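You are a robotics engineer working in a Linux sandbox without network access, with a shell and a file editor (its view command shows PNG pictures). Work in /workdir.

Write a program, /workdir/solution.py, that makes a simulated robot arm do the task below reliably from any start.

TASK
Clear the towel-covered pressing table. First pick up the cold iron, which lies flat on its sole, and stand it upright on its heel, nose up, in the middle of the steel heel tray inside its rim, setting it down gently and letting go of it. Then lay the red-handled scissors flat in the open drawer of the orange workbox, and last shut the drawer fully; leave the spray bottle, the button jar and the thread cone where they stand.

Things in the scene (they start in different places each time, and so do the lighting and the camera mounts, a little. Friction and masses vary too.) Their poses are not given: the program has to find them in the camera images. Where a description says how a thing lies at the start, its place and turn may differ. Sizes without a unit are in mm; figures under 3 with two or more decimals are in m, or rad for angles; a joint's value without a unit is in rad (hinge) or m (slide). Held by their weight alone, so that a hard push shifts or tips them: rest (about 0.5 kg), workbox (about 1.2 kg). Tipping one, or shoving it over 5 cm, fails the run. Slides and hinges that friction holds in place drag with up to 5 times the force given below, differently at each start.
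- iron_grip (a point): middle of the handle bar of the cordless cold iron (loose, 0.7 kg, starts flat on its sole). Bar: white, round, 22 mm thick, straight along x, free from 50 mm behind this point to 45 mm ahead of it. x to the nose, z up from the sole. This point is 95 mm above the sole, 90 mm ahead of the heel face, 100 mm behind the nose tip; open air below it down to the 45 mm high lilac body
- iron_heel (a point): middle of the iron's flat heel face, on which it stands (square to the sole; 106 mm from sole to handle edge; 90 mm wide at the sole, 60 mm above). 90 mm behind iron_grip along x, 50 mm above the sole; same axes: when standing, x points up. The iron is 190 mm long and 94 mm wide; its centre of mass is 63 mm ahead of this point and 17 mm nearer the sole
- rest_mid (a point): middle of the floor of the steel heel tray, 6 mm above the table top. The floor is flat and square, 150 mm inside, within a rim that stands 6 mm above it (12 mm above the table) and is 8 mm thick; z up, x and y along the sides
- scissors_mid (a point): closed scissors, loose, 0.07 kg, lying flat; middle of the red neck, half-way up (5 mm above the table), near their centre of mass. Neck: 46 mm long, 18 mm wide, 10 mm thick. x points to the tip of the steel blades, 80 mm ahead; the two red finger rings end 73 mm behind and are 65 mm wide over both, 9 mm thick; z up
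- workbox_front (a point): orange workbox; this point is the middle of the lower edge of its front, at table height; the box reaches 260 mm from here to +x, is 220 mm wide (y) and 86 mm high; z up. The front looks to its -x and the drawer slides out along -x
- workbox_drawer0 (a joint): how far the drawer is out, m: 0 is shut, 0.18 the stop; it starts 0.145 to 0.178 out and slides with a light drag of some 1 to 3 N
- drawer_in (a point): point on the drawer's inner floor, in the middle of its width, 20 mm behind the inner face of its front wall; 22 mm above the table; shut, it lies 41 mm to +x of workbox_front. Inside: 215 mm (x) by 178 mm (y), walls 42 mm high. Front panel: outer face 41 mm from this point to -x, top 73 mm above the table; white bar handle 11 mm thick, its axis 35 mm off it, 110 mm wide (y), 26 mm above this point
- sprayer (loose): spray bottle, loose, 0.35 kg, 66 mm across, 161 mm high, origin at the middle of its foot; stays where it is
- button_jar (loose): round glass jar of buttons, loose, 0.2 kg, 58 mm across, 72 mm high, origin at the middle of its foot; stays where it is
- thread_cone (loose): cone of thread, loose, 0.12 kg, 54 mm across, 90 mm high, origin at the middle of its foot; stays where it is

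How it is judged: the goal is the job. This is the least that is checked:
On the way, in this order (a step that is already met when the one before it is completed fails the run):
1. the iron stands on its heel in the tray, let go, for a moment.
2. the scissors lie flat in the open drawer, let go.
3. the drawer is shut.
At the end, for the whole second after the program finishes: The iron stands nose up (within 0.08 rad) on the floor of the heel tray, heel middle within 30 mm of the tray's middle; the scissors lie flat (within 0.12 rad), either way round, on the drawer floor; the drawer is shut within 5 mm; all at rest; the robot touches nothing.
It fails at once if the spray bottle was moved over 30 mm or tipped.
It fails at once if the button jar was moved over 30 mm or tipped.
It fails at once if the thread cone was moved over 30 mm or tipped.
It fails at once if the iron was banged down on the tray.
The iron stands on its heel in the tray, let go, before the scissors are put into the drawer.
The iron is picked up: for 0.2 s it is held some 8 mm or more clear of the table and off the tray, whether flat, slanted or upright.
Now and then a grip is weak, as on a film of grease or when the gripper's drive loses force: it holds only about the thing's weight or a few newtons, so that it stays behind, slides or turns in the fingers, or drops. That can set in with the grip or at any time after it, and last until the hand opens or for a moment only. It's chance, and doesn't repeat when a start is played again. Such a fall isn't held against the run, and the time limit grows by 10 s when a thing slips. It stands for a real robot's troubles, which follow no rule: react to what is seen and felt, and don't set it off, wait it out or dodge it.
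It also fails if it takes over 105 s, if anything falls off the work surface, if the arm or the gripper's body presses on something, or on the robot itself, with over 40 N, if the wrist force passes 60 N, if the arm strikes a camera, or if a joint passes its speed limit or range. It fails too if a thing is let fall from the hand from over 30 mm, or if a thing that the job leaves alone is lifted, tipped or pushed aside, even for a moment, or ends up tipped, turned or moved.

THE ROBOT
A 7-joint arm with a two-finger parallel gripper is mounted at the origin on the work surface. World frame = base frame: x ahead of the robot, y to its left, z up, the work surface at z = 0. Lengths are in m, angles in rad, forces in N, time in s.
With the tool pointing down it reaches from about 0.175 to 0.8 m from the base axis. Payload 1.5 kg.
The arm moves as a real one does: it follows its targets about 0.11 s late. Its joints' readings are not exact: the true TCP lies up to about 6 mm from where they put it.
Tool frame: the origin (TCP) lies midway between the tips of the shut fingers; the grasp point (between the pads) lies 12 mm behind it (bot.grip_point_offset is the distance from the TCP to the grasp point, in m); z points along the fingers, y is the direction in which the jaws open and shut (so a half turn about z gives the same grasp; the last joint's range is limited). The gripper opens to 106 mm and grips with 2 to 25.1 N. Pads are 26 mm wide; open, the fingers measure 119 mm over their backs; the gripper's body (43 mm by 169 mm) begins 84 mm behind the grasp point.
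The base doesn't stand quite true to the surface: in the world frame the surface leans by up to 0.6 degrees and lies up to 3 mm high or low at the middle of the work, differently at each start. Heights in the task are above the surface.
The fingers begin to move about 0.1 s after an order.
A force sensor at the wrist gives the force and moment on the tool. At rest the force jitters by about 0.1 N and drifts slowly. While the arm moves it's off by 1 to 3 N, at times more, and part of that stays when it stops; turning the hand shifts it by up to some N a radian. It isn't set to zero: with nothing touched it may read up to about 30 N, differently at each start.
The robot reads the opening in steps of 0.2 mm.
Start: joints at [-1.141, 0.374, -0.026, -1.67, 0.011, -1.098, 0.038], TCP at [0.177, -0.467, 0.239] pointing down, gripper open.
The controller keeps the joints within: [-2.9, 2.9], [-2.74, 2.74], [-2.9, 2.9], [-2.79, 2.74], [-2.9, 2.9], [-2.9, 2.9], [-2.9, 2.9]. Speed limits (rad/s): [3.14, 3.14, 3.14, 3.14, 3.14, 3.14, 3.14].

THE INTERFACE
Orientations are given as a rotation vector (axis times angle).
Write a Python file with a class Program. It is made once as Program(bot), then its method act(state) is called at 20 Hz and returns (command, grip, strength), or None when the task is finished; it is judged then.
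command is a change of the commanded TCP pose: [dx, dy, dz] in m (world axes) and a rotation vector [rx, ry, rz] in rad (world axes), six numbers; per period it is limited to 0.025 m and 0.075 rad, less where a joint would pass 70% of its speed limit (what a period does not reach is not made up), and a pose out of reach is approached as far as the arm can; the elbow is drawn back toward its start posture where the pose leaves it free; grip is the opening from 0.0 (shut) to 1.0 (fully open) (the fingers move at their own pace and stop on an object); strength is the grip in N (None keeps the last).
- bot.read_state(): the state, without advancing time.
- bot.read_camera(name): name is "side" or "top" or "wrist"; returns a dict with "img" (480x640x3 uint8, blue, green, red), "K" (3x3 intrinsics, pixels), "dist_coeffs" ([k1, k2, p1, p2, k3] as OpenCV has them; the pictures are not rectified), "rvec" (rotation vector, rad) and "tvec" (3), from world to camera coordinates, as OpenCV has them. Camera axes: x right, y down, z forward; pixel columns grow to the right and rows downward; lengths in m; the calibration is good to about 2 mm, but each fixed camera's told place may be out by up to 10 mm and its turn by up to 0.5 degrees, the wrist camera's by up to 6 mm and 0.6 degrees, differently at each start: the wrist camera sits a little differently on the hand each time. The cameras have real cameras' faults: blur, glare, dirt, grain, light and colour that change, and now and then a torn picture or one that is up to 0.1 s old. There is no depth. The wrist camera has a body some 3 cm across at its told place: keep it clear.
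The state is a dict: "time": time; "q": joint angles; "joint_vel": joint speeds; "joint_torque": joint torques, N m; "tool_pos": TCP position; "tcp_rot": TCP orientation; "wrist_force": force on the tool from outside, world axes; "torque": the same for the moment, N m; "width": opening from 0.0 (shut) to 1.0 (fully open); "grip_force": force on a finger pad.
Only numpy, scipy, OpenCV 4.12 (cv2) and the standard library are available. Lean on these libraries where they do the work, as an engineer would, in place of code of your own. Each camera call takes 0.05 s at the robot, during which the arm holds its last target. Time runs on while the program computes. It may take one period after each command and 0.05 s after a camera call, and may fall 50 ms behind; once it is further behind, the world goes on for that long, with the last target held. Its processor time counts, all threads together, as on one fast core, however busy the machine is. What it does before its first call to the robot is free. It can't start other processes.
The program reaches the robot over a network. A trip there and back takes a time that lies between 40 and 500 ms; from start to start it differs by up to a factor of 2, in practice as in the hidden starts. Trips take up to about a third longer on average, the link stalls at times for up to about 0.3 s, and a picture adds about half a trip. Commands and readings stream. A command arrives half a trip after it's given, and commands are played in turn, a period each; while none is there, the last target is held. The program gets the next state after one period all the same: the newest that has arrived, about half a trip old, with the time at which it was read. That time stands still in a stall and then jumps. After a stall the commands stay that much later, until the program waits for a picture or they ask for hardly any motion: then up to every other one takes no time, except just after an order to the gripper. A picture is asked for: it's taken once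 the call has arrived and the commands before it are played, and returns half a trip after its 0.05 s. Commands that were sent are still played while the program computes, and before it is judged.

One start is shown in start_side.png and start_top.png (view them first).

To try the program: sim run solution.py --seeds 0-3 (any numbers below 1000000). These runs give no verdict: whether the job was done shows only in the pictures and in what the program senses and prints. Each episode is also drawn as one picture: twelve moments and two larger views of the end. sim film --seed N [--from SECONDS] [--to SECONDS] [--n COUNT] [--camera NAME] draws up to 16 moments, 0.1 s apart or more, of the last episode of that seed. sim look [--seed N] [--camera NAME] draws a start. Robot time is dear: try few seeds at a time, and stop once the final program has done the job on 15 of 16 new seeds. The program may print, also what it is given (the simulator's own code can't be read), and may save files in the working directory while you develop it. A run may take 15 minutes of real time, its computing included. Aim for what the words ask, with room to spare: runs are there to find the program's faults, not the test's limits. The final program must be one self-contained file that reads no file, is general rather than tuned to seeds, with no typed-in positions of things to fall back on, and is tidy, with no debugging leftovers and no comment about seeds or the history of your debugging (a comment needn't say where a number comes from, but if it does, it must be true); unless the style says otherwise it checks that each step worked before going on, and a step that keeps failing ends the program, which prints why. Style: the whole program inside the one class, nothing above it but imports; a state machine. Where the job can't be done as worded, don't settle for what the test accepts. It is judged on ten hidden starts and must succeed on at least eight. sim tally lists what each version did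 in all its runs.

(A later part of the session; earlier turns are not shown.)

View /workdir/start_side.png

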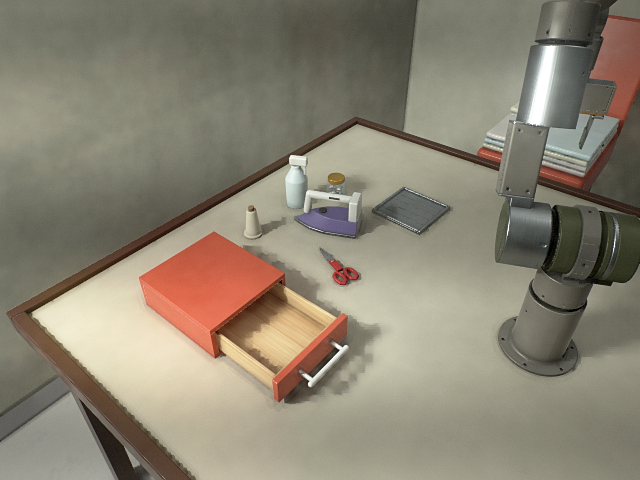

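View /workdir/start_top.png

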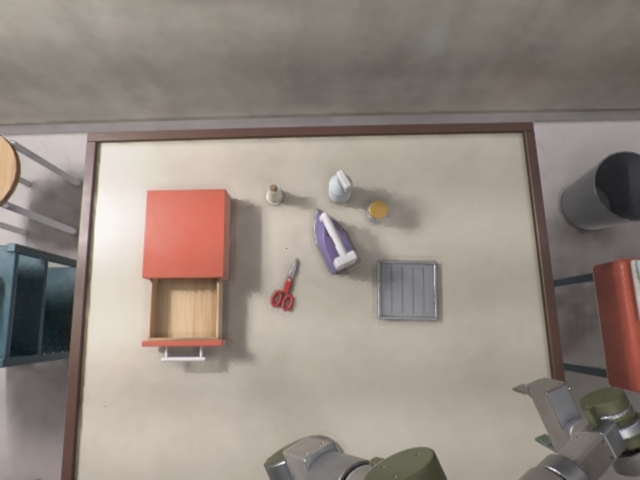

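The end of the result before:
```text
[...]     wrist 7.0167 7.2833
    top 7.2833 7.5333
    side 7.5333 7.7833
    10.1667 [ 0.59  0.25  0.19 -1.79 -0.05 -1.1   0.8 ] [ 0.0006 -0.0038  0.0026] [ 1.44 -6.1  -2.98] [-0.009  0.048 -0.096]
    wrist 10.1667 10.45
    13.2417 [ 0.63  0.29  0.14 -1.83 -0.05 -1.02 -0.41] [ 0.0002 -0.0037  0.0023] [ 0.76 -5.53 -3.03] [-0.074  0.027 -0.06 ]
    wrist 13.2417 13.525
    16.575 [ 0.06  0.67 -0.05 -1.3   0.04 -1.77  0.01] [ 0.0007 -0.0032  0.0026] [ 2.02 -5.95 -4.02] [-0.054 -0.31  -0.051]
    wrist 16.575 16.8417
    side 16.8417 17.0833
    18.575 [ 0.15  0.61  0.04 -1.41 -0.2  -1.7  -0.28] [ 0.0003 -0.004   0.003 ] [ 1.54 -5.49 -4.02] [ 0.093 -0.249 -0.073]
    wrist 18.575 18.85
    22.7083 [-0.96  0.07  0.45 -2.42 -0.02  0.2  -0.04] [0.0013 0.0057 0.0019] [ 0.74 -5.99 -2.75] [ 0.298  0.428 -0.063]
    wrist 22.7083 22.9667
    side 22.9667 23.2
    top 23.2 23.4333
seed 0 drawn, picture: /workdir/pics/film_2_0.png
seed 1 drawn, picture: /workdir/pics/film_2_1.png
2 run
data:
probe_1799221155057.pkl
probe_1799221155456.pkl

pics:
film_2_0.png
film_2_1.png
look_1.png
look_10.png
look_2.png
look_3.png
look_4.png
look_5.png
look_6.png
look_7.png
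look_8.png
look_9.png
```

```bash
cd /workdir; cat > mont.py <<'E'
import cv2,numpy as np
def mont(ims,fn='m.png',cols=3,size=None):
    if size: ims=[cv2.resize(i,size,interpolation=cv2.INTER_AREA) for i in ims]
    ims=list(ims)
    while len(ims)%cols: ims.append(np.zeros_like(ims[0]))
    cv2.imwrite(fn,np.vstack([np.hstack(ims[i:i+cols]) for i in range(0,len(ims),cols)]))
E
python3 -c "
import pickle,glob,numpy as np,cv2
from mont import mont
from scipy.spatial.transform import Rotation as Rot
np.set_printoptions(precision=4,suppress=True)
for f in sorted(glob.glob('data/probe*')):
  log,pics=pickle.load(open(f,'rb'))
  for n,c,st in pics[:6]:
    R=Rot.from_rotvec(np.ravel(c['rvec'])).as_matrix();C=-R.T@np.ravel(c['tvec'])
    print(n,c.keys(),c['K'].ravel(),c['dist_coeffs'],C)
    if n=='wrist':
      T=Rot.from_rotvec(st['tcp_rot']).as_matrix();print(T.T@(C-st['tool_pos']),'\n',T.T@R.T)
log,pics=pickle.load(open(sorted(glob.glob('data/probe*'))[0],'rb'))
mont([c['img'] for n,c,st in pics if n!='top'][1:],cols=3)
"
```

View /workdir/m.png

View /workdir/pics/film_2_0.png

```text
top dict_keys(['img', 'K', 'dist_coeffs', 'rvec', 'tvec']) [436.26   0.   310.1    0.   435.13 241.93   0.     0.     1.  ] [-0.0514  0.0538 -0.0002  0.0007 -0.0175] [ 0.3902 -0.0077  1.2115]
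side dict_keys(['img', 'K', 'dist_coeffs', 'rvec', 'tvec']) [489.59   0.   316.41   0.   489.59 217.19   0.     0.     1.  ] [0. 0. 0. 0. 0.] [-0.0626  0.8146  0.8353]
wrist dict_keys(['img', 'K', 'dist_coeffs', 'rvec', 'tvec']) [333.7333   0.     319.5      0.     338.4667 239.5      0.       0.
   1.    ] [-0.0428 -0.001   0.      0.      0.    ] [ 0.2248 -0.5306  0.389 ]
[ 0.0782 -0.0211 -0.1535] 
 [[ 0.0005 -0.9593 -0.2824]
 [ 1.      0.0006 -0.0005]
 [ 0.0007 -0.2824  0.9593]]
wrist dict_keys(['img', 'K', 'dist_coeffs', 'rvec', 'tvec']) [333.7333   0.     319.5      0.     338.4667 239.5      0.       0.
   1.    ] [-0.0428 -0.001   0.      0.      0.    ] [ 0.3197 -0.4451  0.456 ]
[ 0.0782 -0.021  -0.1535] 
 [[ 0.0004 -0.9593 -0.2824]
 [ 1.      0.0005 -0.0004]
 [ 0.0006 -0.2824  0.9593]]
wrist dict_keys(['img', 'K', 'dist_coeffs', 'rvec', 'tvec']) [333.7333   0.     319.5      0.     338.4667 239.5      0.       0.
   1.    ] [-0.0428 -0.001   0.      0.      0.    ] [ 0.4785 -0.2826  0.406 ]
[ 0.0781 -0.0211 -0.1535] 
 [[ 0.0004 -0.9593 -0.2825]
 [ 1.      0.0006 -0.0005]
 [ 0.0007 -0.2825  0.9593]]
wrist dict_keys(['img', 'K', 'dist_coeffs', 'rvec', 'tvec']) [333.7333   0.     319.5      0.     338.4667 239.5      0.       0.
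   1.    ] [-0.0428 -0.001   0.      0.      0.    ] [0.4985 0.0173 0.436 ]
[ 0.0782 -0.021  -0.1535] 
 [[ 0.0003 -0.9593 -0.2824]
 [ 1.      0.0005 -0.0005]
 [ 0.0007 -0.2824  0.9593]]
top dict_keys(['img', 'K', 'dist_coeffs', 'rvec', 'tvec']) [436.26   0.   310.1    0.   435.13 241.93   0.     0.     1.  ] [-0.0514  0.0538 -0.0002  0.0007 -0.0175] [0.3777 0.0118 1.2283]
side dict_keys(['img', 'K', 'dist_coeffs', 'rvec', 'tvec']) [489.59   0.   316.41   0.   489.59 217.19   0.     0.     1.  ] [0. 0. 0. 0. 0.] [-0.0561  0.8336  0.8476]
wrist dict_keys(['img', 'K', 'dist_coeffs', 'rvec', 'tvec']) [333.7333   0.     319.5      0.     338.4667 239.5      0.       0.
   1.    ] [-0.0428 -0.001   0.      0.      0.    ] [ 0.2247 -0.5307  0.389 ]
[ 0.0782 -0.0211 -0.1535] 
 [[ 0.0004 -0.9593 -0.2824]
 [ 1.      0.0006 -0.0005]
 [ 0.0006 -0.2824  0.9593]]
wrist dict_keys(['img', 'K', 'dist_coeffs', 'rvec', 'tvec']) [333.7333   0.     319.5      0.     338.4667 239.5      0.       0.
   1.    ] [-0.0428 -0.001   0.      0.      0.    ] [ 0.3199 -0.445   0.456 ]
[ 0.0782 -0.021  -0.1535] 
 [[ 0.0004 -0.9593 -0.2825]
 [ 1.      0.0005 -0.0004]
 [ 0.0005 -0.2825  0.9593]]
wrist dict_keys(['img', 'K', 'dist_coeffs', 'rvec', 'tvec']) [333.7333   0.     319.5      0.     338.4667 239.5      0.       0.
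   1.    ] [-0.0428 -0.001   0.      0.      0.    ] [ 0.4787 -0.2826  0.406 ]
[ 0.0781 -0.021  -0.1535] 
 [[ 0.0004 -0.9593 -0.2825]
 [ 1.      0.0005 -0.0005]
 [ 0.0007 -0.2825  0.9593]]
wrist dict_keys(['img', 'K', 'dist_coeffs', 'rvec', 'tvec']) [333.7333   0.     319.5      0.     338.4667 239.5      0.       0.
   1.    ] [-0.0428 -0.001   0.      0.      0.    ] [0.4986 0.0174 0.436 ]
[ 0.0782 -0.021  -0.1535] 
 [[ 0.0002 -0.9593 -0.2824]
 [ 1.      0.0004 -0.0006]
 [ 0.0007 -0.2824  0.9593]]
```

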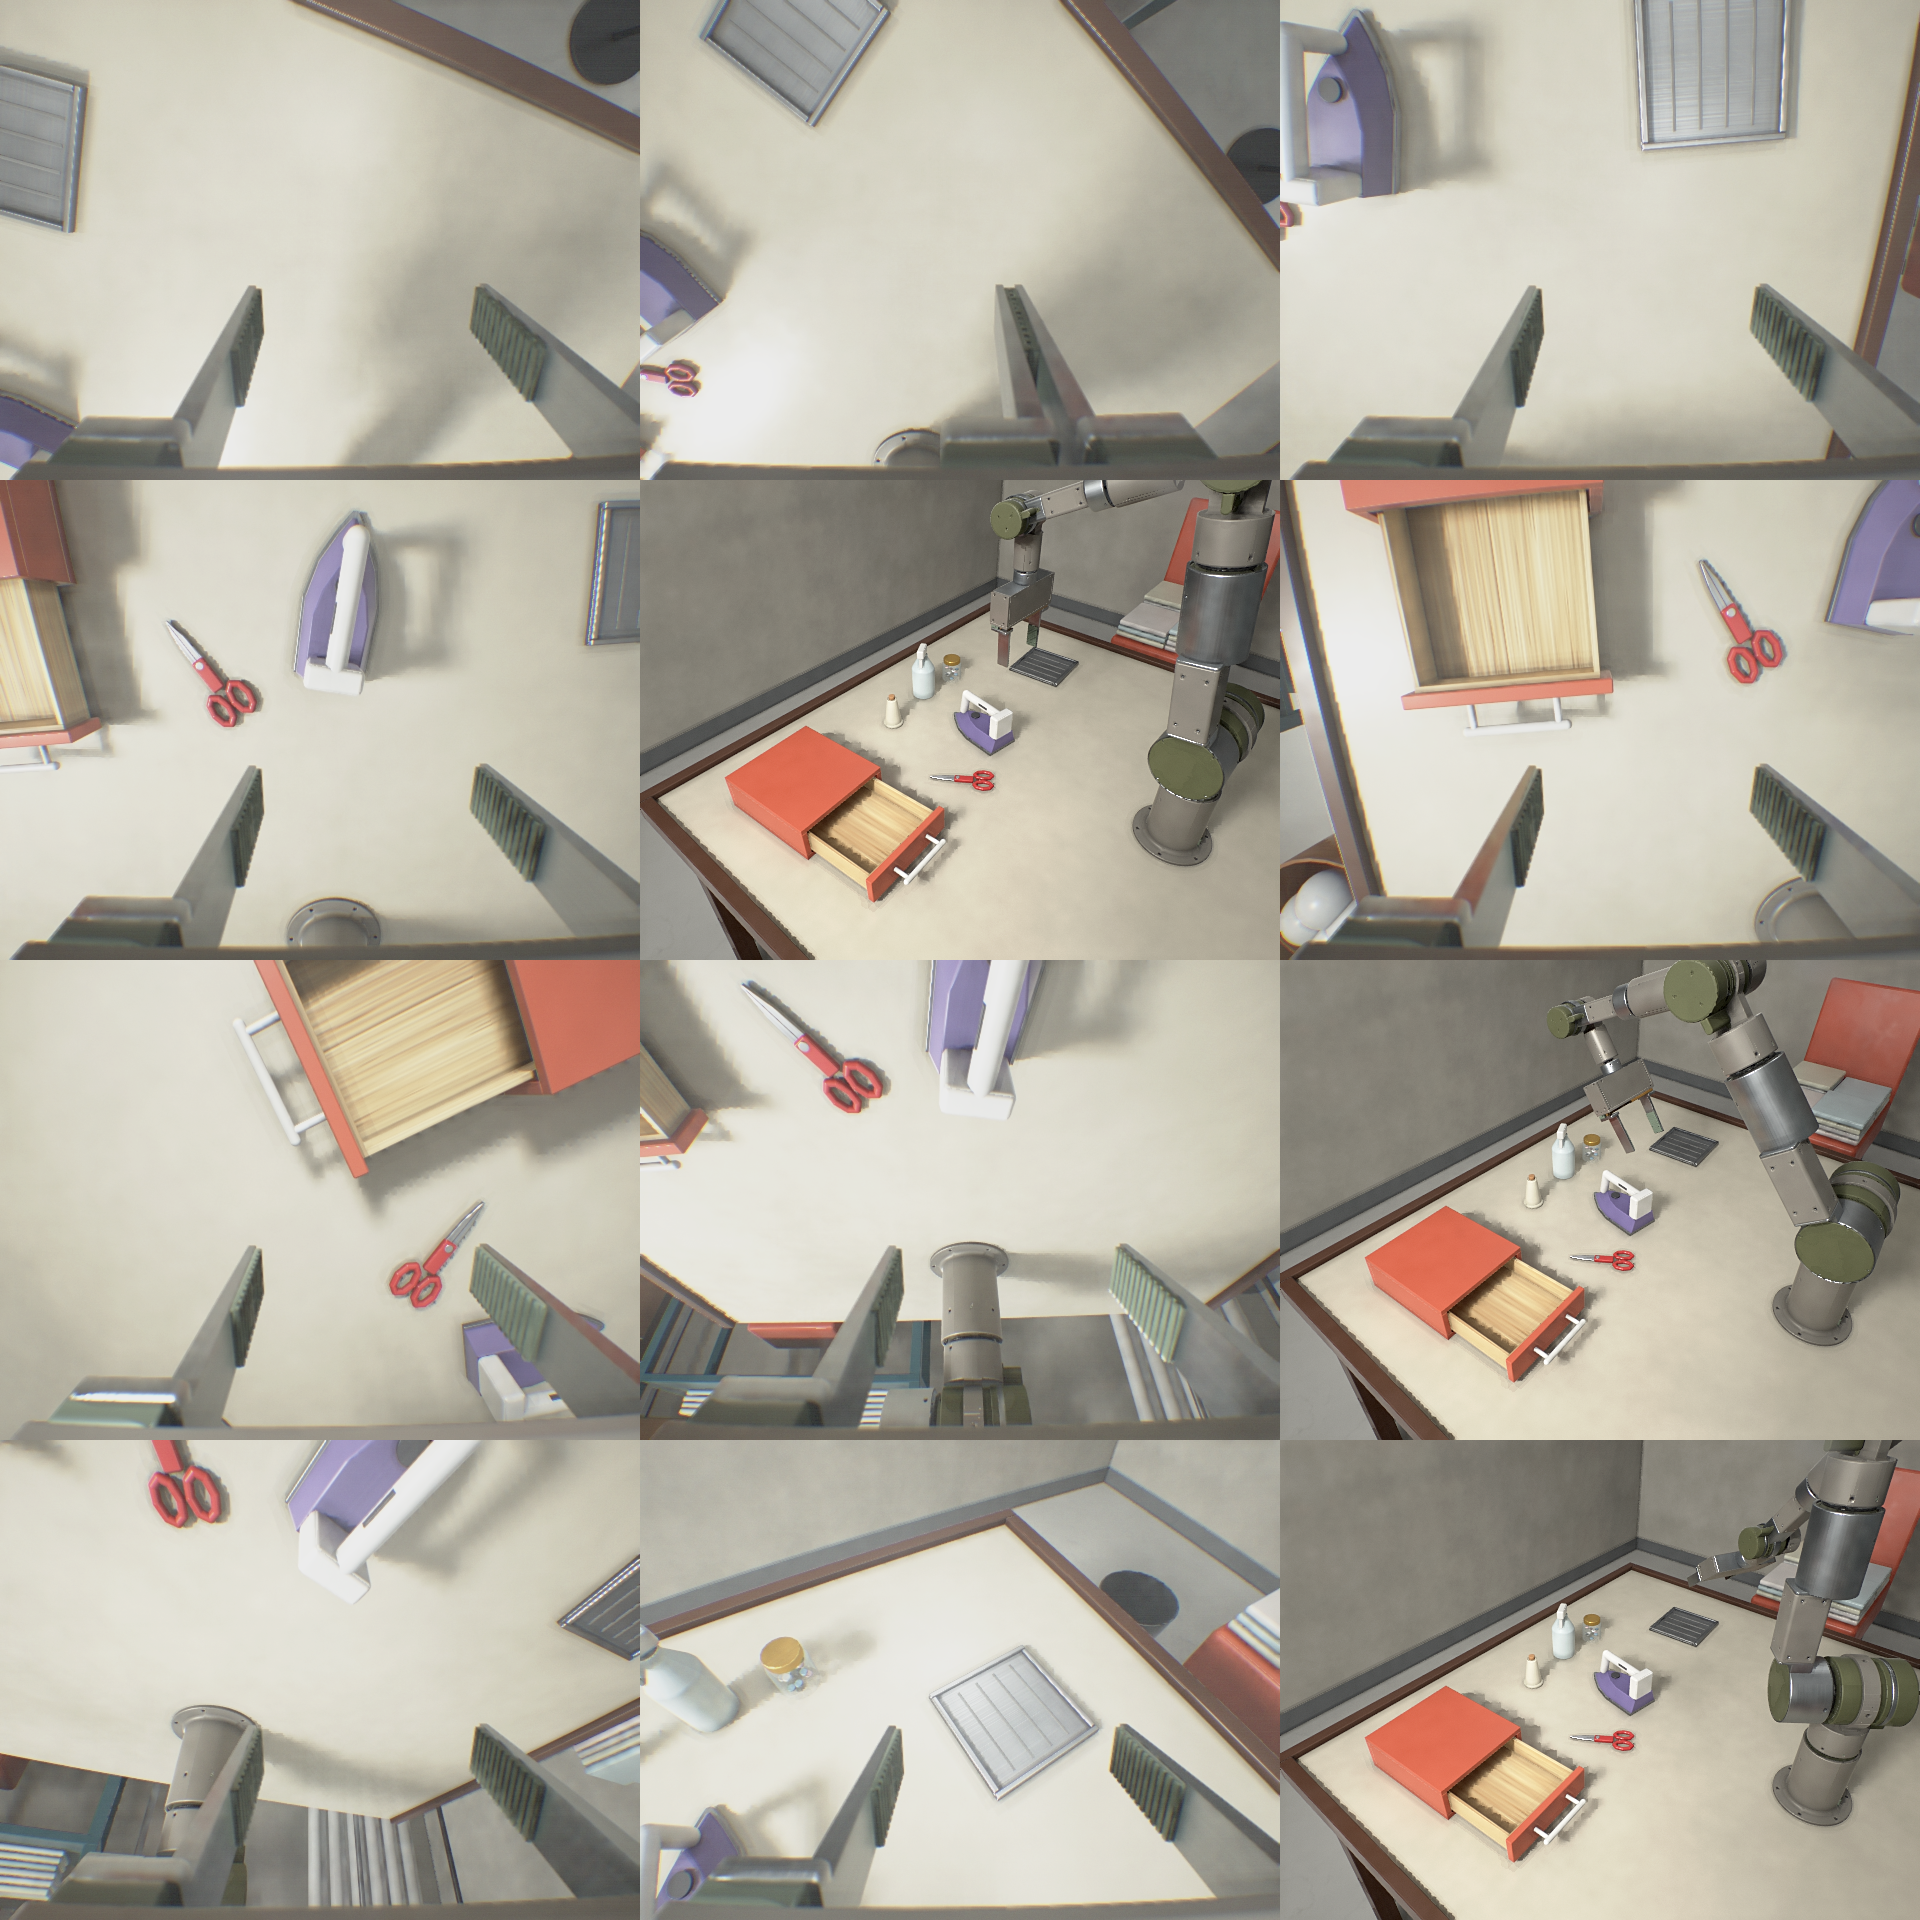

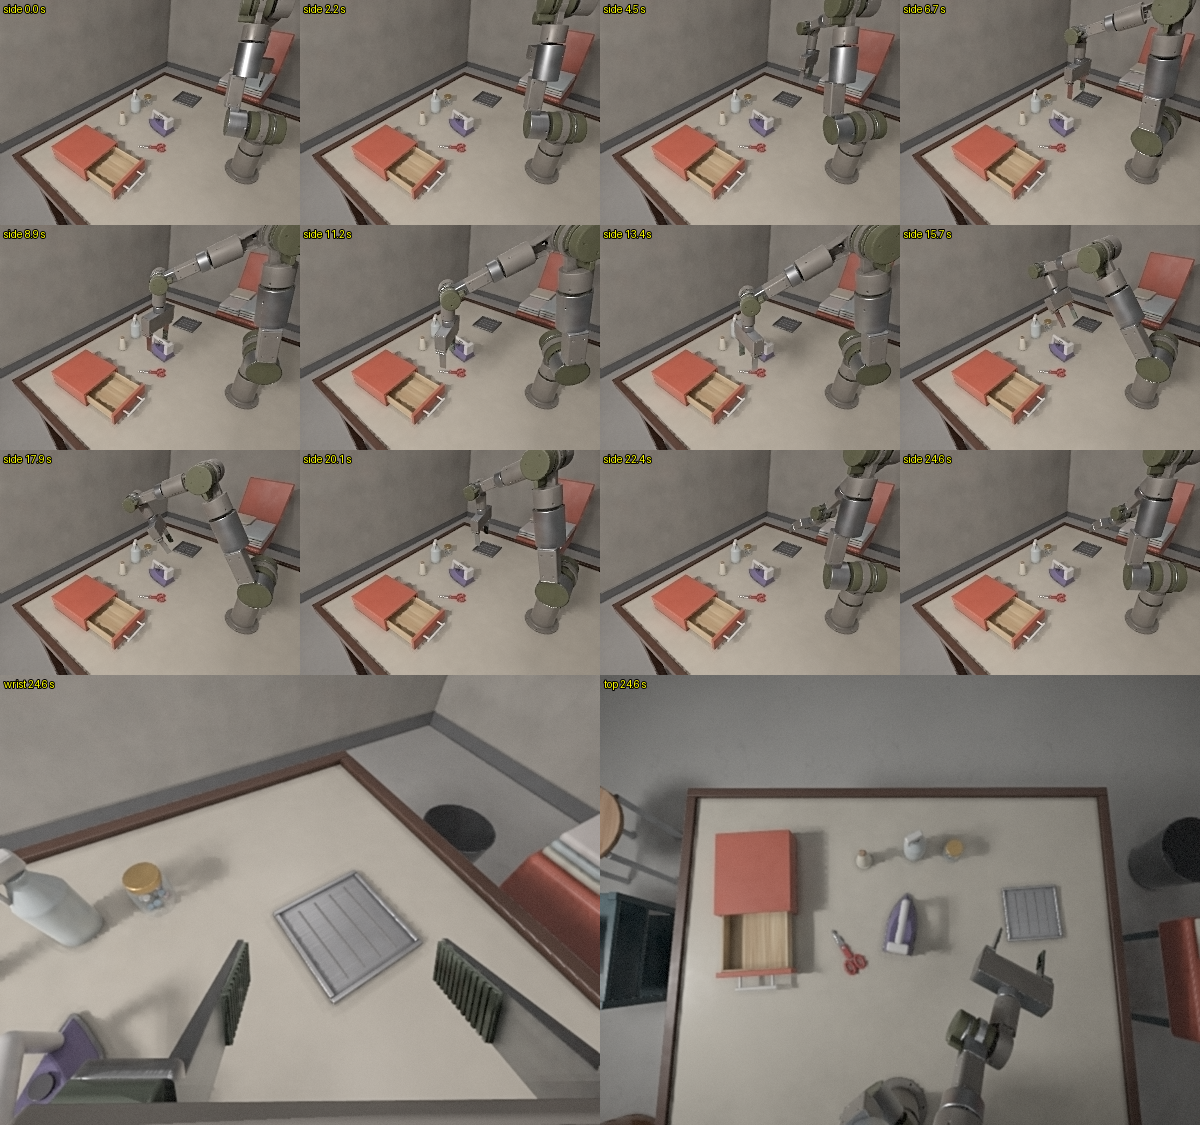

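```bash
cd /workdir; cat > kin.py <<'E'
import pickle,glob,numpy as np,itertools
from scipy.spatial.transform import Rotation as Rot
from scipy.optimize import least_squares
np.set_printoptions(precision=4,suppress=True,linewidth=150)
log,pics=pickle.load(open(sorted(glob.glob('data/probe*'))[0],'rb'))
Q=np.array([l[0]['q'] for l in log]);P=np.array([l[0]['tool_pos'] for l in log]);R=Rot.from_rotvec([l[0]['tcp_rot'] for l in log])
best=[]
for sg in itertools.product([1,-1],repeat=7):
  r=Rot.identity(len(Q))
  for i in range(7): r=r*Rot.from_euler('zy'[i%2],sg[i]*Q[:,i])
  d=r.inv()*R; best.append(((d*d.mean().inv()).magnitude().max(),sg,d.mean().as_matrix()))
best.sort(key=lambda b:b[0]);print(best[:2])
sg=best[0][1]
r=Rot.identity(len(Q));A=[r.as_matrix()]
for i in range(7): r=r*Rot.from_euler('zy'[i%2],sg[i]*Q[:,i]);A.append(r.as_matrix())
M=np.stack([A[0][:,:,2],A[2][:,:,2],A[4][:,:,2],A[6][:,:,2],A[3][:,:,0],A[4][:,:,0],A[1][:,:,1],A[5][:,:,1],A[1][:,:,0],A[6][:,:,0]],-1).reshape(-1,10)
x=np.linalg.lstsq(M,P.ravel(),rcond=None)[0];print(x,np.abs(M@x-P.ravel()).max())
for l in log[:14]+log[40:100:2]+log[-25:]: print(round(l[0]['time'],3),l[0]['tool_pos'],l[1],l[0]['wrist_force'].round(2),l[0]['torque'].round(3),round(l[0]['width'],3))
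E
python3 kin.py; python3 -c "
import pickle,glob,numpy as np,cv2
from mont import mont
ims=[]
for f in sorted(glob.glob('data/probe*')):
  log,pics=pickle.load(open(f,'rb'))
  w=[c['img'] for n,c,st in pics if n=='wrist'];s=[c['img'] for n,c,st in pics if n=='side']
  ims+=[w[3][0:260,140:400],w[0][240:480,200:560],s[0][160:330,260:430]]
mont([cv2.resize(i,(640,640),interpolation=cv2.INTER_CUBIC) for i in ims])"
```

View /workdir/m.png

```text
[(np.float64(1.44984481408113e-15), (1, 1, 1, -1, 1, -1, 1), array([[-1., -0.,  0.],
       [ 0., -1.,  0.],
       [ 0.,  0.,  1.]])), (np.float64(0.6931907806006578), (1, 1, 1, -1, -1, -1, 1), array([[-0.9999, -0.0122,  0.0107],
       [ 0.0114, -0.9973, -0.0725],
       [ 0.0115, -0.0724,  0.9973]]))]
[ 0.2882  0.4623  0.3667  0.3167  0.0031 -0.0018  0.0812 -0.105   0.0019 -0.0016] 0.01234096281785066
0.0 [ 0.1771 -0.4639  0.236 ] [ 0.1781 -0.4631  0.2368] [  4.02   7.65 -12.81] [ 0.247 -0.017  0.065] 1.0
0.633 [ 0.1772 -0.4639  0.236 ] [ 0.1807 -0.4608  0.2391] [  3.93   7.51 -13.01] [ 0.248 -0.021  0.068] 1.0
0.683 [ 0.1772 -0.4639  0.236 ] [ 0.1847 -0.4572  0.2427] [  3.82   7.39 -12.74] [ 0.242 -0.009  0.074] 1.0
0.717 [ 0.1771 -0.4639  0.236 ] [ 0.1899 -0.4527  0.2472] [  3.88   7.53 -12.85] [ 0.249 -0.022  0.071] 1.0
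0.8 [ 0.1772 -0.4638  0.2362] [ 0.196  -0.4473  0.2526] [  3.69   7.6  -13.06] [ 0.238 -0.021  0.071] 1.0
0.833 [ 0.1771 -0.4635  0.2367] [ 0.2028 -0.4414  0.2585] [  3.05   7.14 -12.88] [0.228 0.012 0.06 ] 0.975
0.892 [ 0.1784 -0.4622  0.2387] [ 0.2099 -0.4351  0.2648] [  3.08   7.07 -14.03] [0.247 0.037 0.073] 0.886
0.942 [ 0.1814 -0.4603  0.2416] [ 0.2172 -0.4287  0.2712] [  2.85   6.17 -14.02] [0.205 0.021 0.061] 0.789
1.0 [ 0.187  -0.4563  0.2466] [ 0.2243 -0.4225  0.2775] [  3.57   7.68 -14.13] [0.229 0.034 0.072] 0.669
1.05 [ 0.1933 -0.4517  0.2521] [ 0.2311 -0.4166  0.2834] [  3.53   7.7  -12.85] [0.241 0.02  0.057] 0.565
1.092 [ 0.199  -0.4474  0.2572] [ 0.2372 -0.4112  0.2888] [  3.39   7.67 -12.95] [0.219 0.001 0.052] 0.477
1.15 [ 0.2074 -0.4405  0.2646] [ 0.2424 -0.4066  0.2933] [  4.36   7.77 -13.  ] [ 0.225 -0.005  0.061] 0.355
1.192 [ 0.2134 -0.4353  0.2699] [ 0.2465 -0.4031  0.2969] [  3.96   7.59 -13.12] [ 0.236 -0.007  0.056] 0.268
1.25 [ 0.2219 -0.428   0.2774] [ 0.2491 -0.4008  0.2992] [  3.21   7.91 -12.79] [ 0.232 -0.007  0.072] 0.144
2.825 [ 0.2835 -0.3817  0.2917] [ 0.3211 -0.3526  0.2763] [  2.64   8.23 -12.67] [0.19  0.008 0.034] 0.842
2.925 [ 0.2973 -0.3725  0.2872] [ 0.3366 -0.3423  0.2711] [  4.31   7.24 -13.15] [0.167 0.003 0.025] 0.979
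3.008 [ 0.3095 -0.3643  0.2831] [ 0.3516 -0.3322  0.2661] [  1.39   6.05 -12.6 ] [ 0.183 -0.     0.038] 0.996
3.117 [ 0.3249 -0.3541  0.278 ] [ 0.3656 -0.3229  0.2615] [  3.16   7.46 -13.43] [0.156 0.009 0.019] 1.0
3.225 [ 0.3417 -0.3428  0.2724] [ 0.378  -0.3147  0.2573] [  2.63   6.   -12.49] [ 0.161 -0.02   0.023] 1.0
3.325 [ 0.3564 -0.3329  0.2674] [ 0.3882 -0.3079  0.2539] [  3.93   5.95 -13.42] [ 0.152 -0.03  -0.   ] 1.0
3.425 [ 0.37   -0.3237  0.2628] [ 0.3955 -0.303   0.2515] [  1.99   7.16 -12.19] [ 0.134 -0.039  0.004] 1.0
3.525 [ 0.3813 -0.3154  0.2583] [ 0.3995 -0.3003  0.2502] [  3.4    7.35 -13.85] [ 0.158 -0.046  0.005] 1.0
3.608 [ 0.3887 -0.3098  0.2552] [ 0.4  -0.3   0.25] [  2.29   7.79 -14.76] [ 0.146 -0.041  0.006] 1.0
3.717 [ 0.3962 -0.3054  0.2532] [ 0.4  -0.3   0.25] [  2.3    7.01 -13.18] [ 0.129 -0.058 -0.003] 1.0
3.817 [ 0.4    -0.3032  0.2523] [ 0.4  -0.3   0.25] [  3.42   7.29 -13.01] [ 0.133 -0.069 -0.001] 1.0
3.925 [ 0.4    -0.3038  0.2525] [ 0.4  -0.3   0.25] [  2.04   7.12 -13.06] [ 0.127 -0.032  0.003] 1.0
4.025 [ 0.4    -0.3039  0.2526] [ 0.4  -0.3   0.25] [  2.09   7.36 -12.9 ] [ 0.14  -0.042 -0.021] 1.0
4.125 [ 0.4001 -0.3038  0.2526] [ 0.4  -0.3   0.25] [  2.16   7.19 -12.86] [ 0.14  -0.04  -0.001] 1.0
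4.225 [ 0.4002 -0.3038  0.2526] [ 0.4    -0.2993  0.2501] [  2.35   7.08 -12.87] [ 0.141 -0.027  0.007] 1.0
4.55 [ 0.4004 -0.3036  0.2525] [ 0.4004 -0.2941  0.2506] [  2.38   7.32 -12.91] [ 0.132 -0.036 -0.002] 1.0
4.658 [ 0.4003 -0.3036  0.2525] [ 0.4011 -0.2842  0.2516] [  2.34   6.86 -12.94] [ 0.129 -0.041  0.009] 1.0
4.758 [ 0.4009 -0.3019  0.2526] [ 0.402  -0.2704  0.253 ] [  2.39   6.1  -13.08] [ 0.079 -0.057  0.002] 1.0
4.85 [ 0.4011 -0.2954  0.2531] [ 0.4031 -0.2531  0.2547] [  2.41   5.94 -13.42] [ 0.095 -0.04  -0.008] 1.0
4.958 [ 0.402  -0.2829  0.2545] [ 0.4045 -0.2331  0.2567] [  2.43   6.66 -12.59] [ 0.11  -0.03  -0.001] 1.0
5.058 [ 0.403  -0.2675  0.2563] [ 0.4059 -0.2109  0.2589] [  2.33   5.9  -13.71] [ 0.092 -0.048 -0.007] 1.0
5.15 [ 0.4042 -0.2508  0.2582] [ 0.4075 -0.1872  0.2613] [  0.26   6.15 -14.25] [ 0.1   -0.032 -0.007] 1.0
5.258 [ 0.4058 -0.2283  0.2606] [ 0.4092 -0.1625  0.2638] [  2.76   5.9  -12.49] [ 0.109 -0.047  0.001] 1.0
5.342 [ 0.4068 -0.2098  0.2626] [ 0.4108 -0.1375  0.2662] [  2.43   6.88 -12.52] [ 0.119 -0.038 -0.003] 1.0
5.45 [ 0.4085 -0.1845  0.2654] [ 0.4125 -0.1128  0.2687] [  1.83   7.34 -12.4 ] [ 0.167 -0.045  0.004] 1.0
5.558 [ 0.4102 -0.1596  0.2679] [ 0.4141 -0.0891  0.2711] [  2.52   6.89 -11.6 ] [ 0.106 -0.021  0.001] 1.0
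5.658 [ 0.4121 -0.1345  0.2705] [ 0.4155 -0.0669  0.2733] [  2.95   7.56 -12.42] [ 0.134 -0.052 -0.004] 1.0
5.758 [ 0.4137 -0.1101  0.273 ] [ 0.4169 -0.0469  0.2753] [  2.53   5.98 -12.54] [ 0.14  -0.039  0.003] 1.0
5.858 [ 0.4152 -0.0867  0.2754] [ 0.418  -0.0296  0.277 ] [  2.45   6.35 -12.84] [ 0.138 -0.05  -0.01 ] 1.0
5.958 [ 0.4166 -0.0651  0.2776] [ 0.4189 -0.0158  0.2784] [  3.22   7.4  -12.31] [ 0.13  -0.044 -0.006] 1.0
21.175 [ 0.4486 -0.2541  0.2538] [ 0.45   -0.2771  0.25  ] [  3.2    6.64 -13.52] [0.405 0.578 0.188] 1.0
21.217 [ 0.4487 -0.2582  0.2537] [ 0.45   -0.2809  0.25  ] [  4.49   6.47 -13.05] [0.394 0.578 0.191] 1.0
21.275 [ 0.4489 -0.2637  0.2536] [ 0.45   -0.2843  0.25  ] [  3.33   8.03 -13.4 ] [0.398 0.61  0.211] 1.0
21.325 [ 0.449  -0.2678  0.2533] [ 0.45   -0.2875  0.25  ] [  3.28   6.71 -13.85] [0.399 0.624 0.19 ] 1.0
21.367 [ 0.449  -0.2706  0.2532] [ 0.45   -0.2903  0.25  ] [  2.74   7.12 -13.62] [0.411 0.645 0.178] 1.0
21.433 [ 0.4497 -0.2741  0.2537] [ 0.45   -0.2928  0.25  ] [  3.02   7.72 -13.84] [0.419 0.66  0.235] 1.0
21.483 [ 0.45   -0.2766  0.2543] [ 0.45   -0.2949  0.25  ] [  3.07   7.13 -13.64] [0.396 0.638 0.21 ] 1.0
21.525 [ 0.45   -0.2786  0.2544] [ 0.45   -0.2967  0.25  ] [  2.55   8.16 -13.89] [0.428 0.665 0.223] 1.0
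21.583 [ 0.4498 -0.2822  0.2547] [ 0.45   -0.2981  0.25  ] [  2.99   7.89 -13.92] [0.426 0.643 0.217] 1.0
21.633 [ 0.4489 -0.2854  0.2544] [ 0.45   -0.2992  0.25  ] [  3.49   7.78 -14.08] [0.443 0.686 0.218] 1.0
21.675 [ 0.4482 -0.2881  0.2542] [ 0.45   -0.2998  0.25  ] [  2.89   7.47 -14.06] [0.444 0.7   0.198] 1.0
21.733 [ 0.4479 -0.291   0.2546] [ 0.45 -0.3   0.25] [  3.25   7.48 -13.7 ] [0.411 0.696 0.204] 1.0
21.783 [ 0.4486 -0.2923  0.2547] [ 0.45 -0.3   0.25] [  4.01   8.4  -13.75] [0.461 0.68  0.254] 1.0
21.833 [ 0.4488 -0.2939  0.2547] [ 0.45 -0.3   0.25] [  4.12   7.62 -13.48] [0.434 0.69  0.214] 1.0
21.875 [ 0.4488 -0.2949  0.2547] [ 0.45 -0.3   0.25] [  3.08   6.72 -13.76] [0.433 0.711 0.2  ] 1.0
21.933 [ 0.4495 -0.2955  0.2544] [ 0.45 -0.3   0.25] [  3.57   7.41 -12.93] [0.432 0.706 0.228] 1.0
21.983 [ 0.4499 -0.2955  0.2539] [ 0.45 -0.3   0.25] [  3.14   7.25 -13.59] [0.427 0.692 0.229] 1.0
22.033 [ 0.4499 -0.2951  0.253 ] [ 0.45 -0.3   0.25] [  3.25   7.64 -13.36] [0.435 0.703 0.228] 1.0
22.083 [ 0.4496 -0.2945  0.252 ] [ 0.45 -0.3   0.25] [  3.44   7.31 -13.64] [0.449 0.725 0.225] 1.0
22.125 [ 0.4498 -0.2944  0.2517] [ 0.45 -0.3   0.25] [  3.24   7.22 -13.87] [0.441 0.728 0.235] 1.0
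22.15 [ 0.45   -0.2944  0.2518] [ 0.45 -0.3   0.25] [  3.26   7.51 -14.17] [0.437 0.718 0.235] 1.0
22.15 [ 0.45   -0.2944  0.2518] [ 0.45 -0.3   0.25] [  3.26   7.51 -14.17] [0.437 0.718 0.235] 1.0
22.15 [ 0.45   -0.2944  0.2518] [ 0.45 -0.3   0.25] [  3.26   7.51 -14.17] [0.437 0.718 0.235] 1.0
22.15 [ 0.45   -0.2944  0.2518] [ 0.45 -0.3   0.25] [  3.26   7.51 -14.17] [0.437 0.718 0.235] 1.0
22.358 [ 0.4511 -0.2945  0.2519] [ 0.45 -0.3   0.25] [  3.28   7.74 -13.72] [0.432 0.708 0.242] 1.0
```

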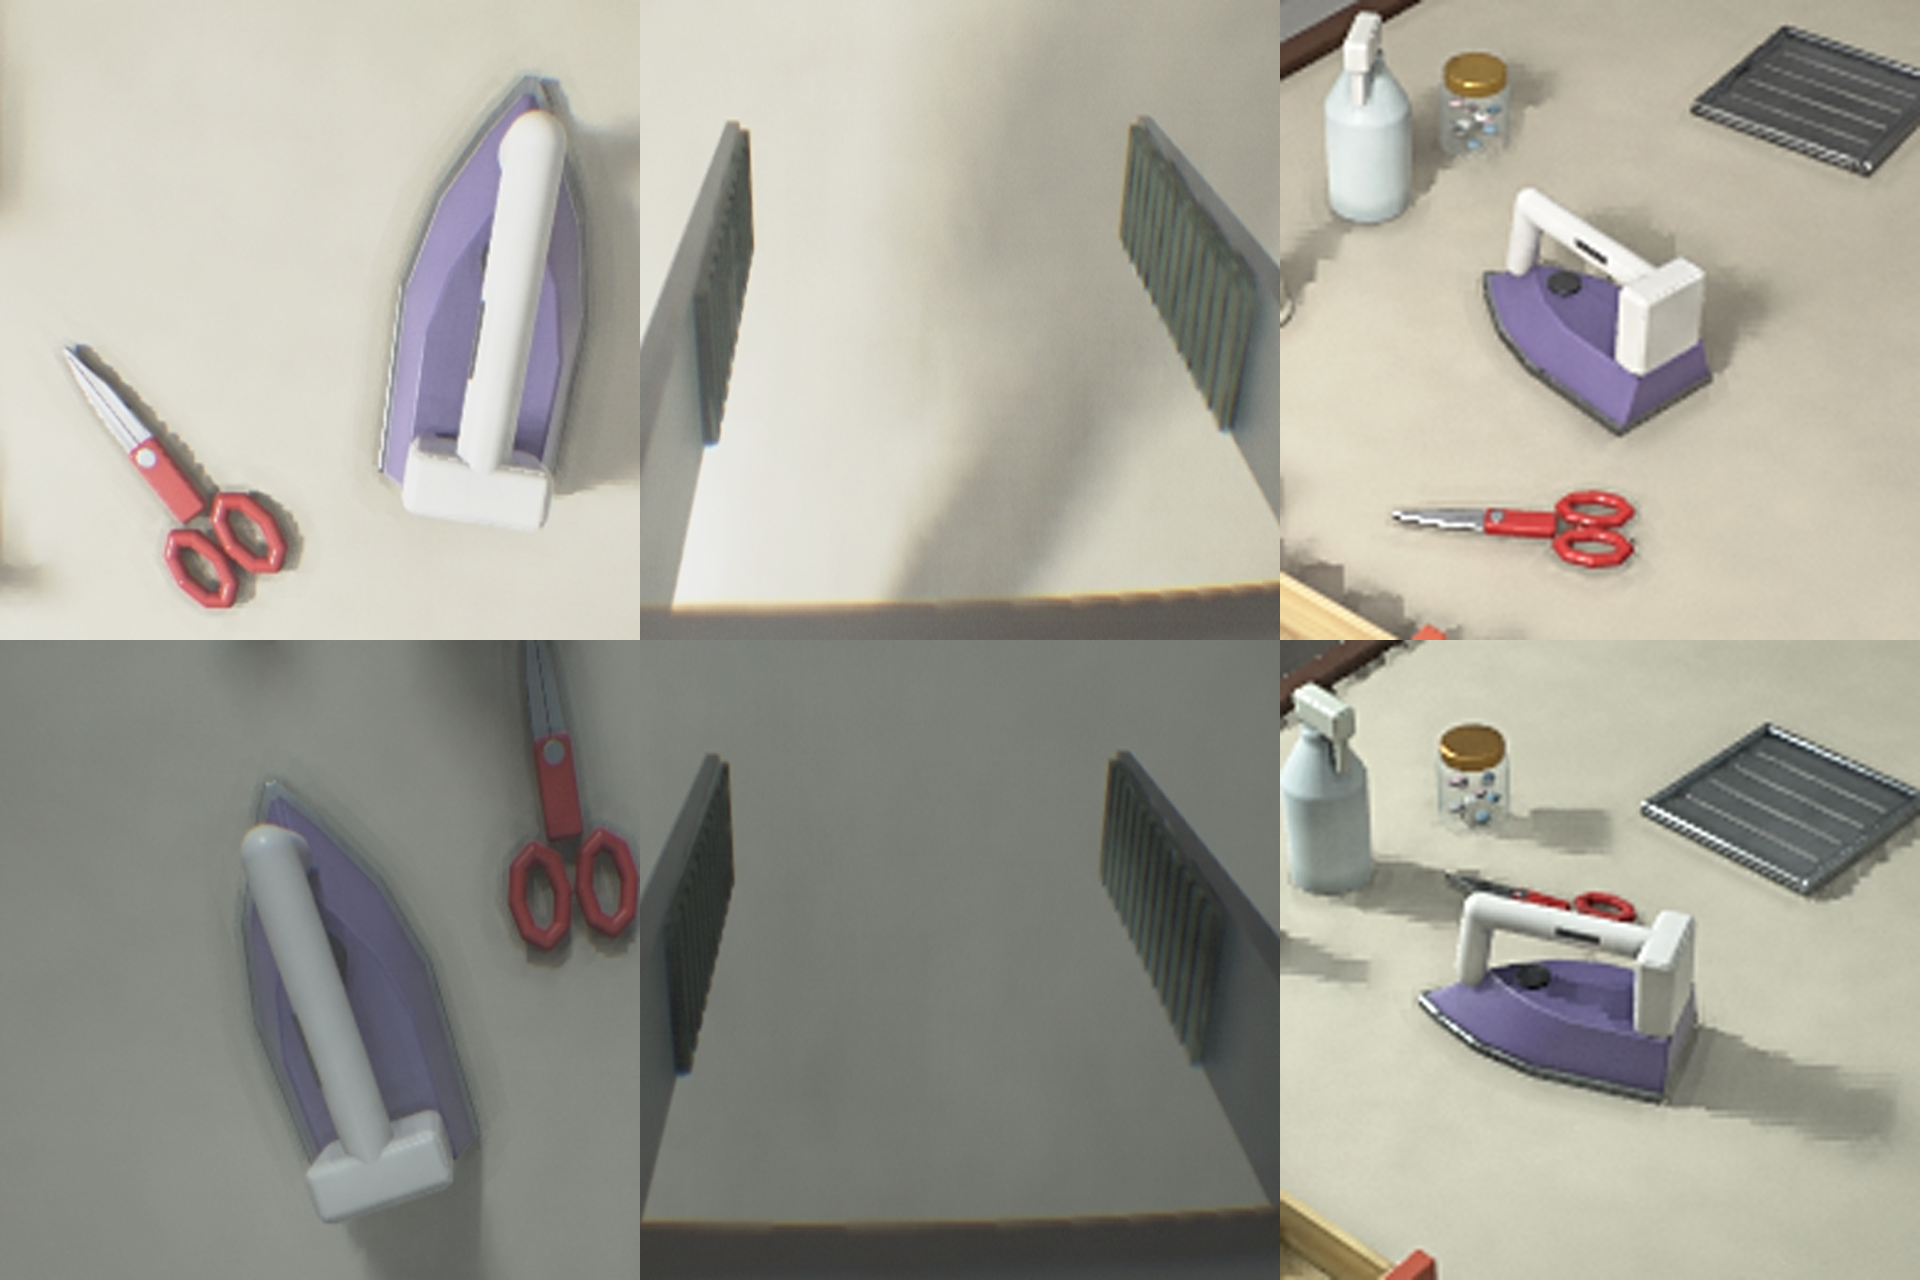

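```bash
cd /workdir; cat >> kin.py <<'E'
print('----')
names=[(0,2),(1,1),(2,2),(2,0),(3,1),(3,0),(4,2),(4,0),(5,1),(6,0),(6,2),(7,0),(7,1),(1,0)]
M=np.stack([A[i][:,:,j] for i,j in names],-1).reshape(-1,len(names))
x=np.linalg.lstsq(M,P.ravel(),rcond=None)[0];print(list(zip(names,x.round(4))),np.abs(M@x-P.ravel()).max())
E
python3 kin.py | sed -n '/----/,$p'
cat > probe2.py <<'E'
import pickle,time
class Program:
    def __init__(s,bot): s.bot=bot
    def act(s,st):
        d={n:s.bot.read_camera(n) for n in('top','side','wrist')}; d['st']=s.bot.read_state()
        pickle.dump(d,open(f'data/start_{time.time_ns()}.pkl','wb')); print(d['st']['time'])
E
sim run probe2.py --seeds 0-23 | grep -v -e picture -e peaks -e printed | tr '\n' ' '
```

```text
----
[((0, 2), np.float64(0.2866)), ((1, 1), np.float64(0.0971)), ((2, 2), np.float64(0.4666)), ((2, 0), np.float64(0.0)), ((3, 1), np.float64(-0.0745)), ((3, 0), np.float64(0.0)), ((4, 2), np.float64(0.3727)), ((4, 0), np.float64(0.0)), ((5, 1), np.float64(-0.0465)), ((6, 0), np.float64(-0.0)), ((6, 2), np.float64(0.3136)), ((7, 0), np.float64(0.0)), ((7, 1), np.float64(0.0)), ((1, 0), np.float64(-0.0))] 1.609823385706477e-15
seed 0: ran (1.95 s)     0.6 seed 1: ran (2.05 s)     0.6833 seed 2: ran (1.97 s)     0.625 seed 3: ran (2.02 s)     0.6583 seed 4: ran (1.86 s)     0.5 seed 5: ran (2.07 s)     0.7083 seed 6: ran (2.17 s)     0.7917 seed 7: ran (2.19 s)     0.7917 seed 8: ran (1.92 s)     0.575 seed 9: ran (1.91 s)     0.55 seed 10: ran (2.17 s)     0.7917 seed 11: ran (2.18 s)     0.7833 seed 12: ran (2.1 s)     0.7333 seed 13: ran (1.99 s)     0.6333 seed 14: ran (2.11 s)     0.7417 seed 15: ran (1.87 s)     0.525 seed 16: ran (2.08 s)     0.7167 seed 17: ran (2.01 s)     0.65 seed 18: ran (1.95 s)     0.5917 seed 19: ran (2.06 s)     0.6917 seed 20: ran (2.1 s)     0.7333 seed 21: ran (1.85 s)     0.5 seed 22: ran (2.15 s)     0.7833 seed 23: ran (2.15 s)     0.775 24 run
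```

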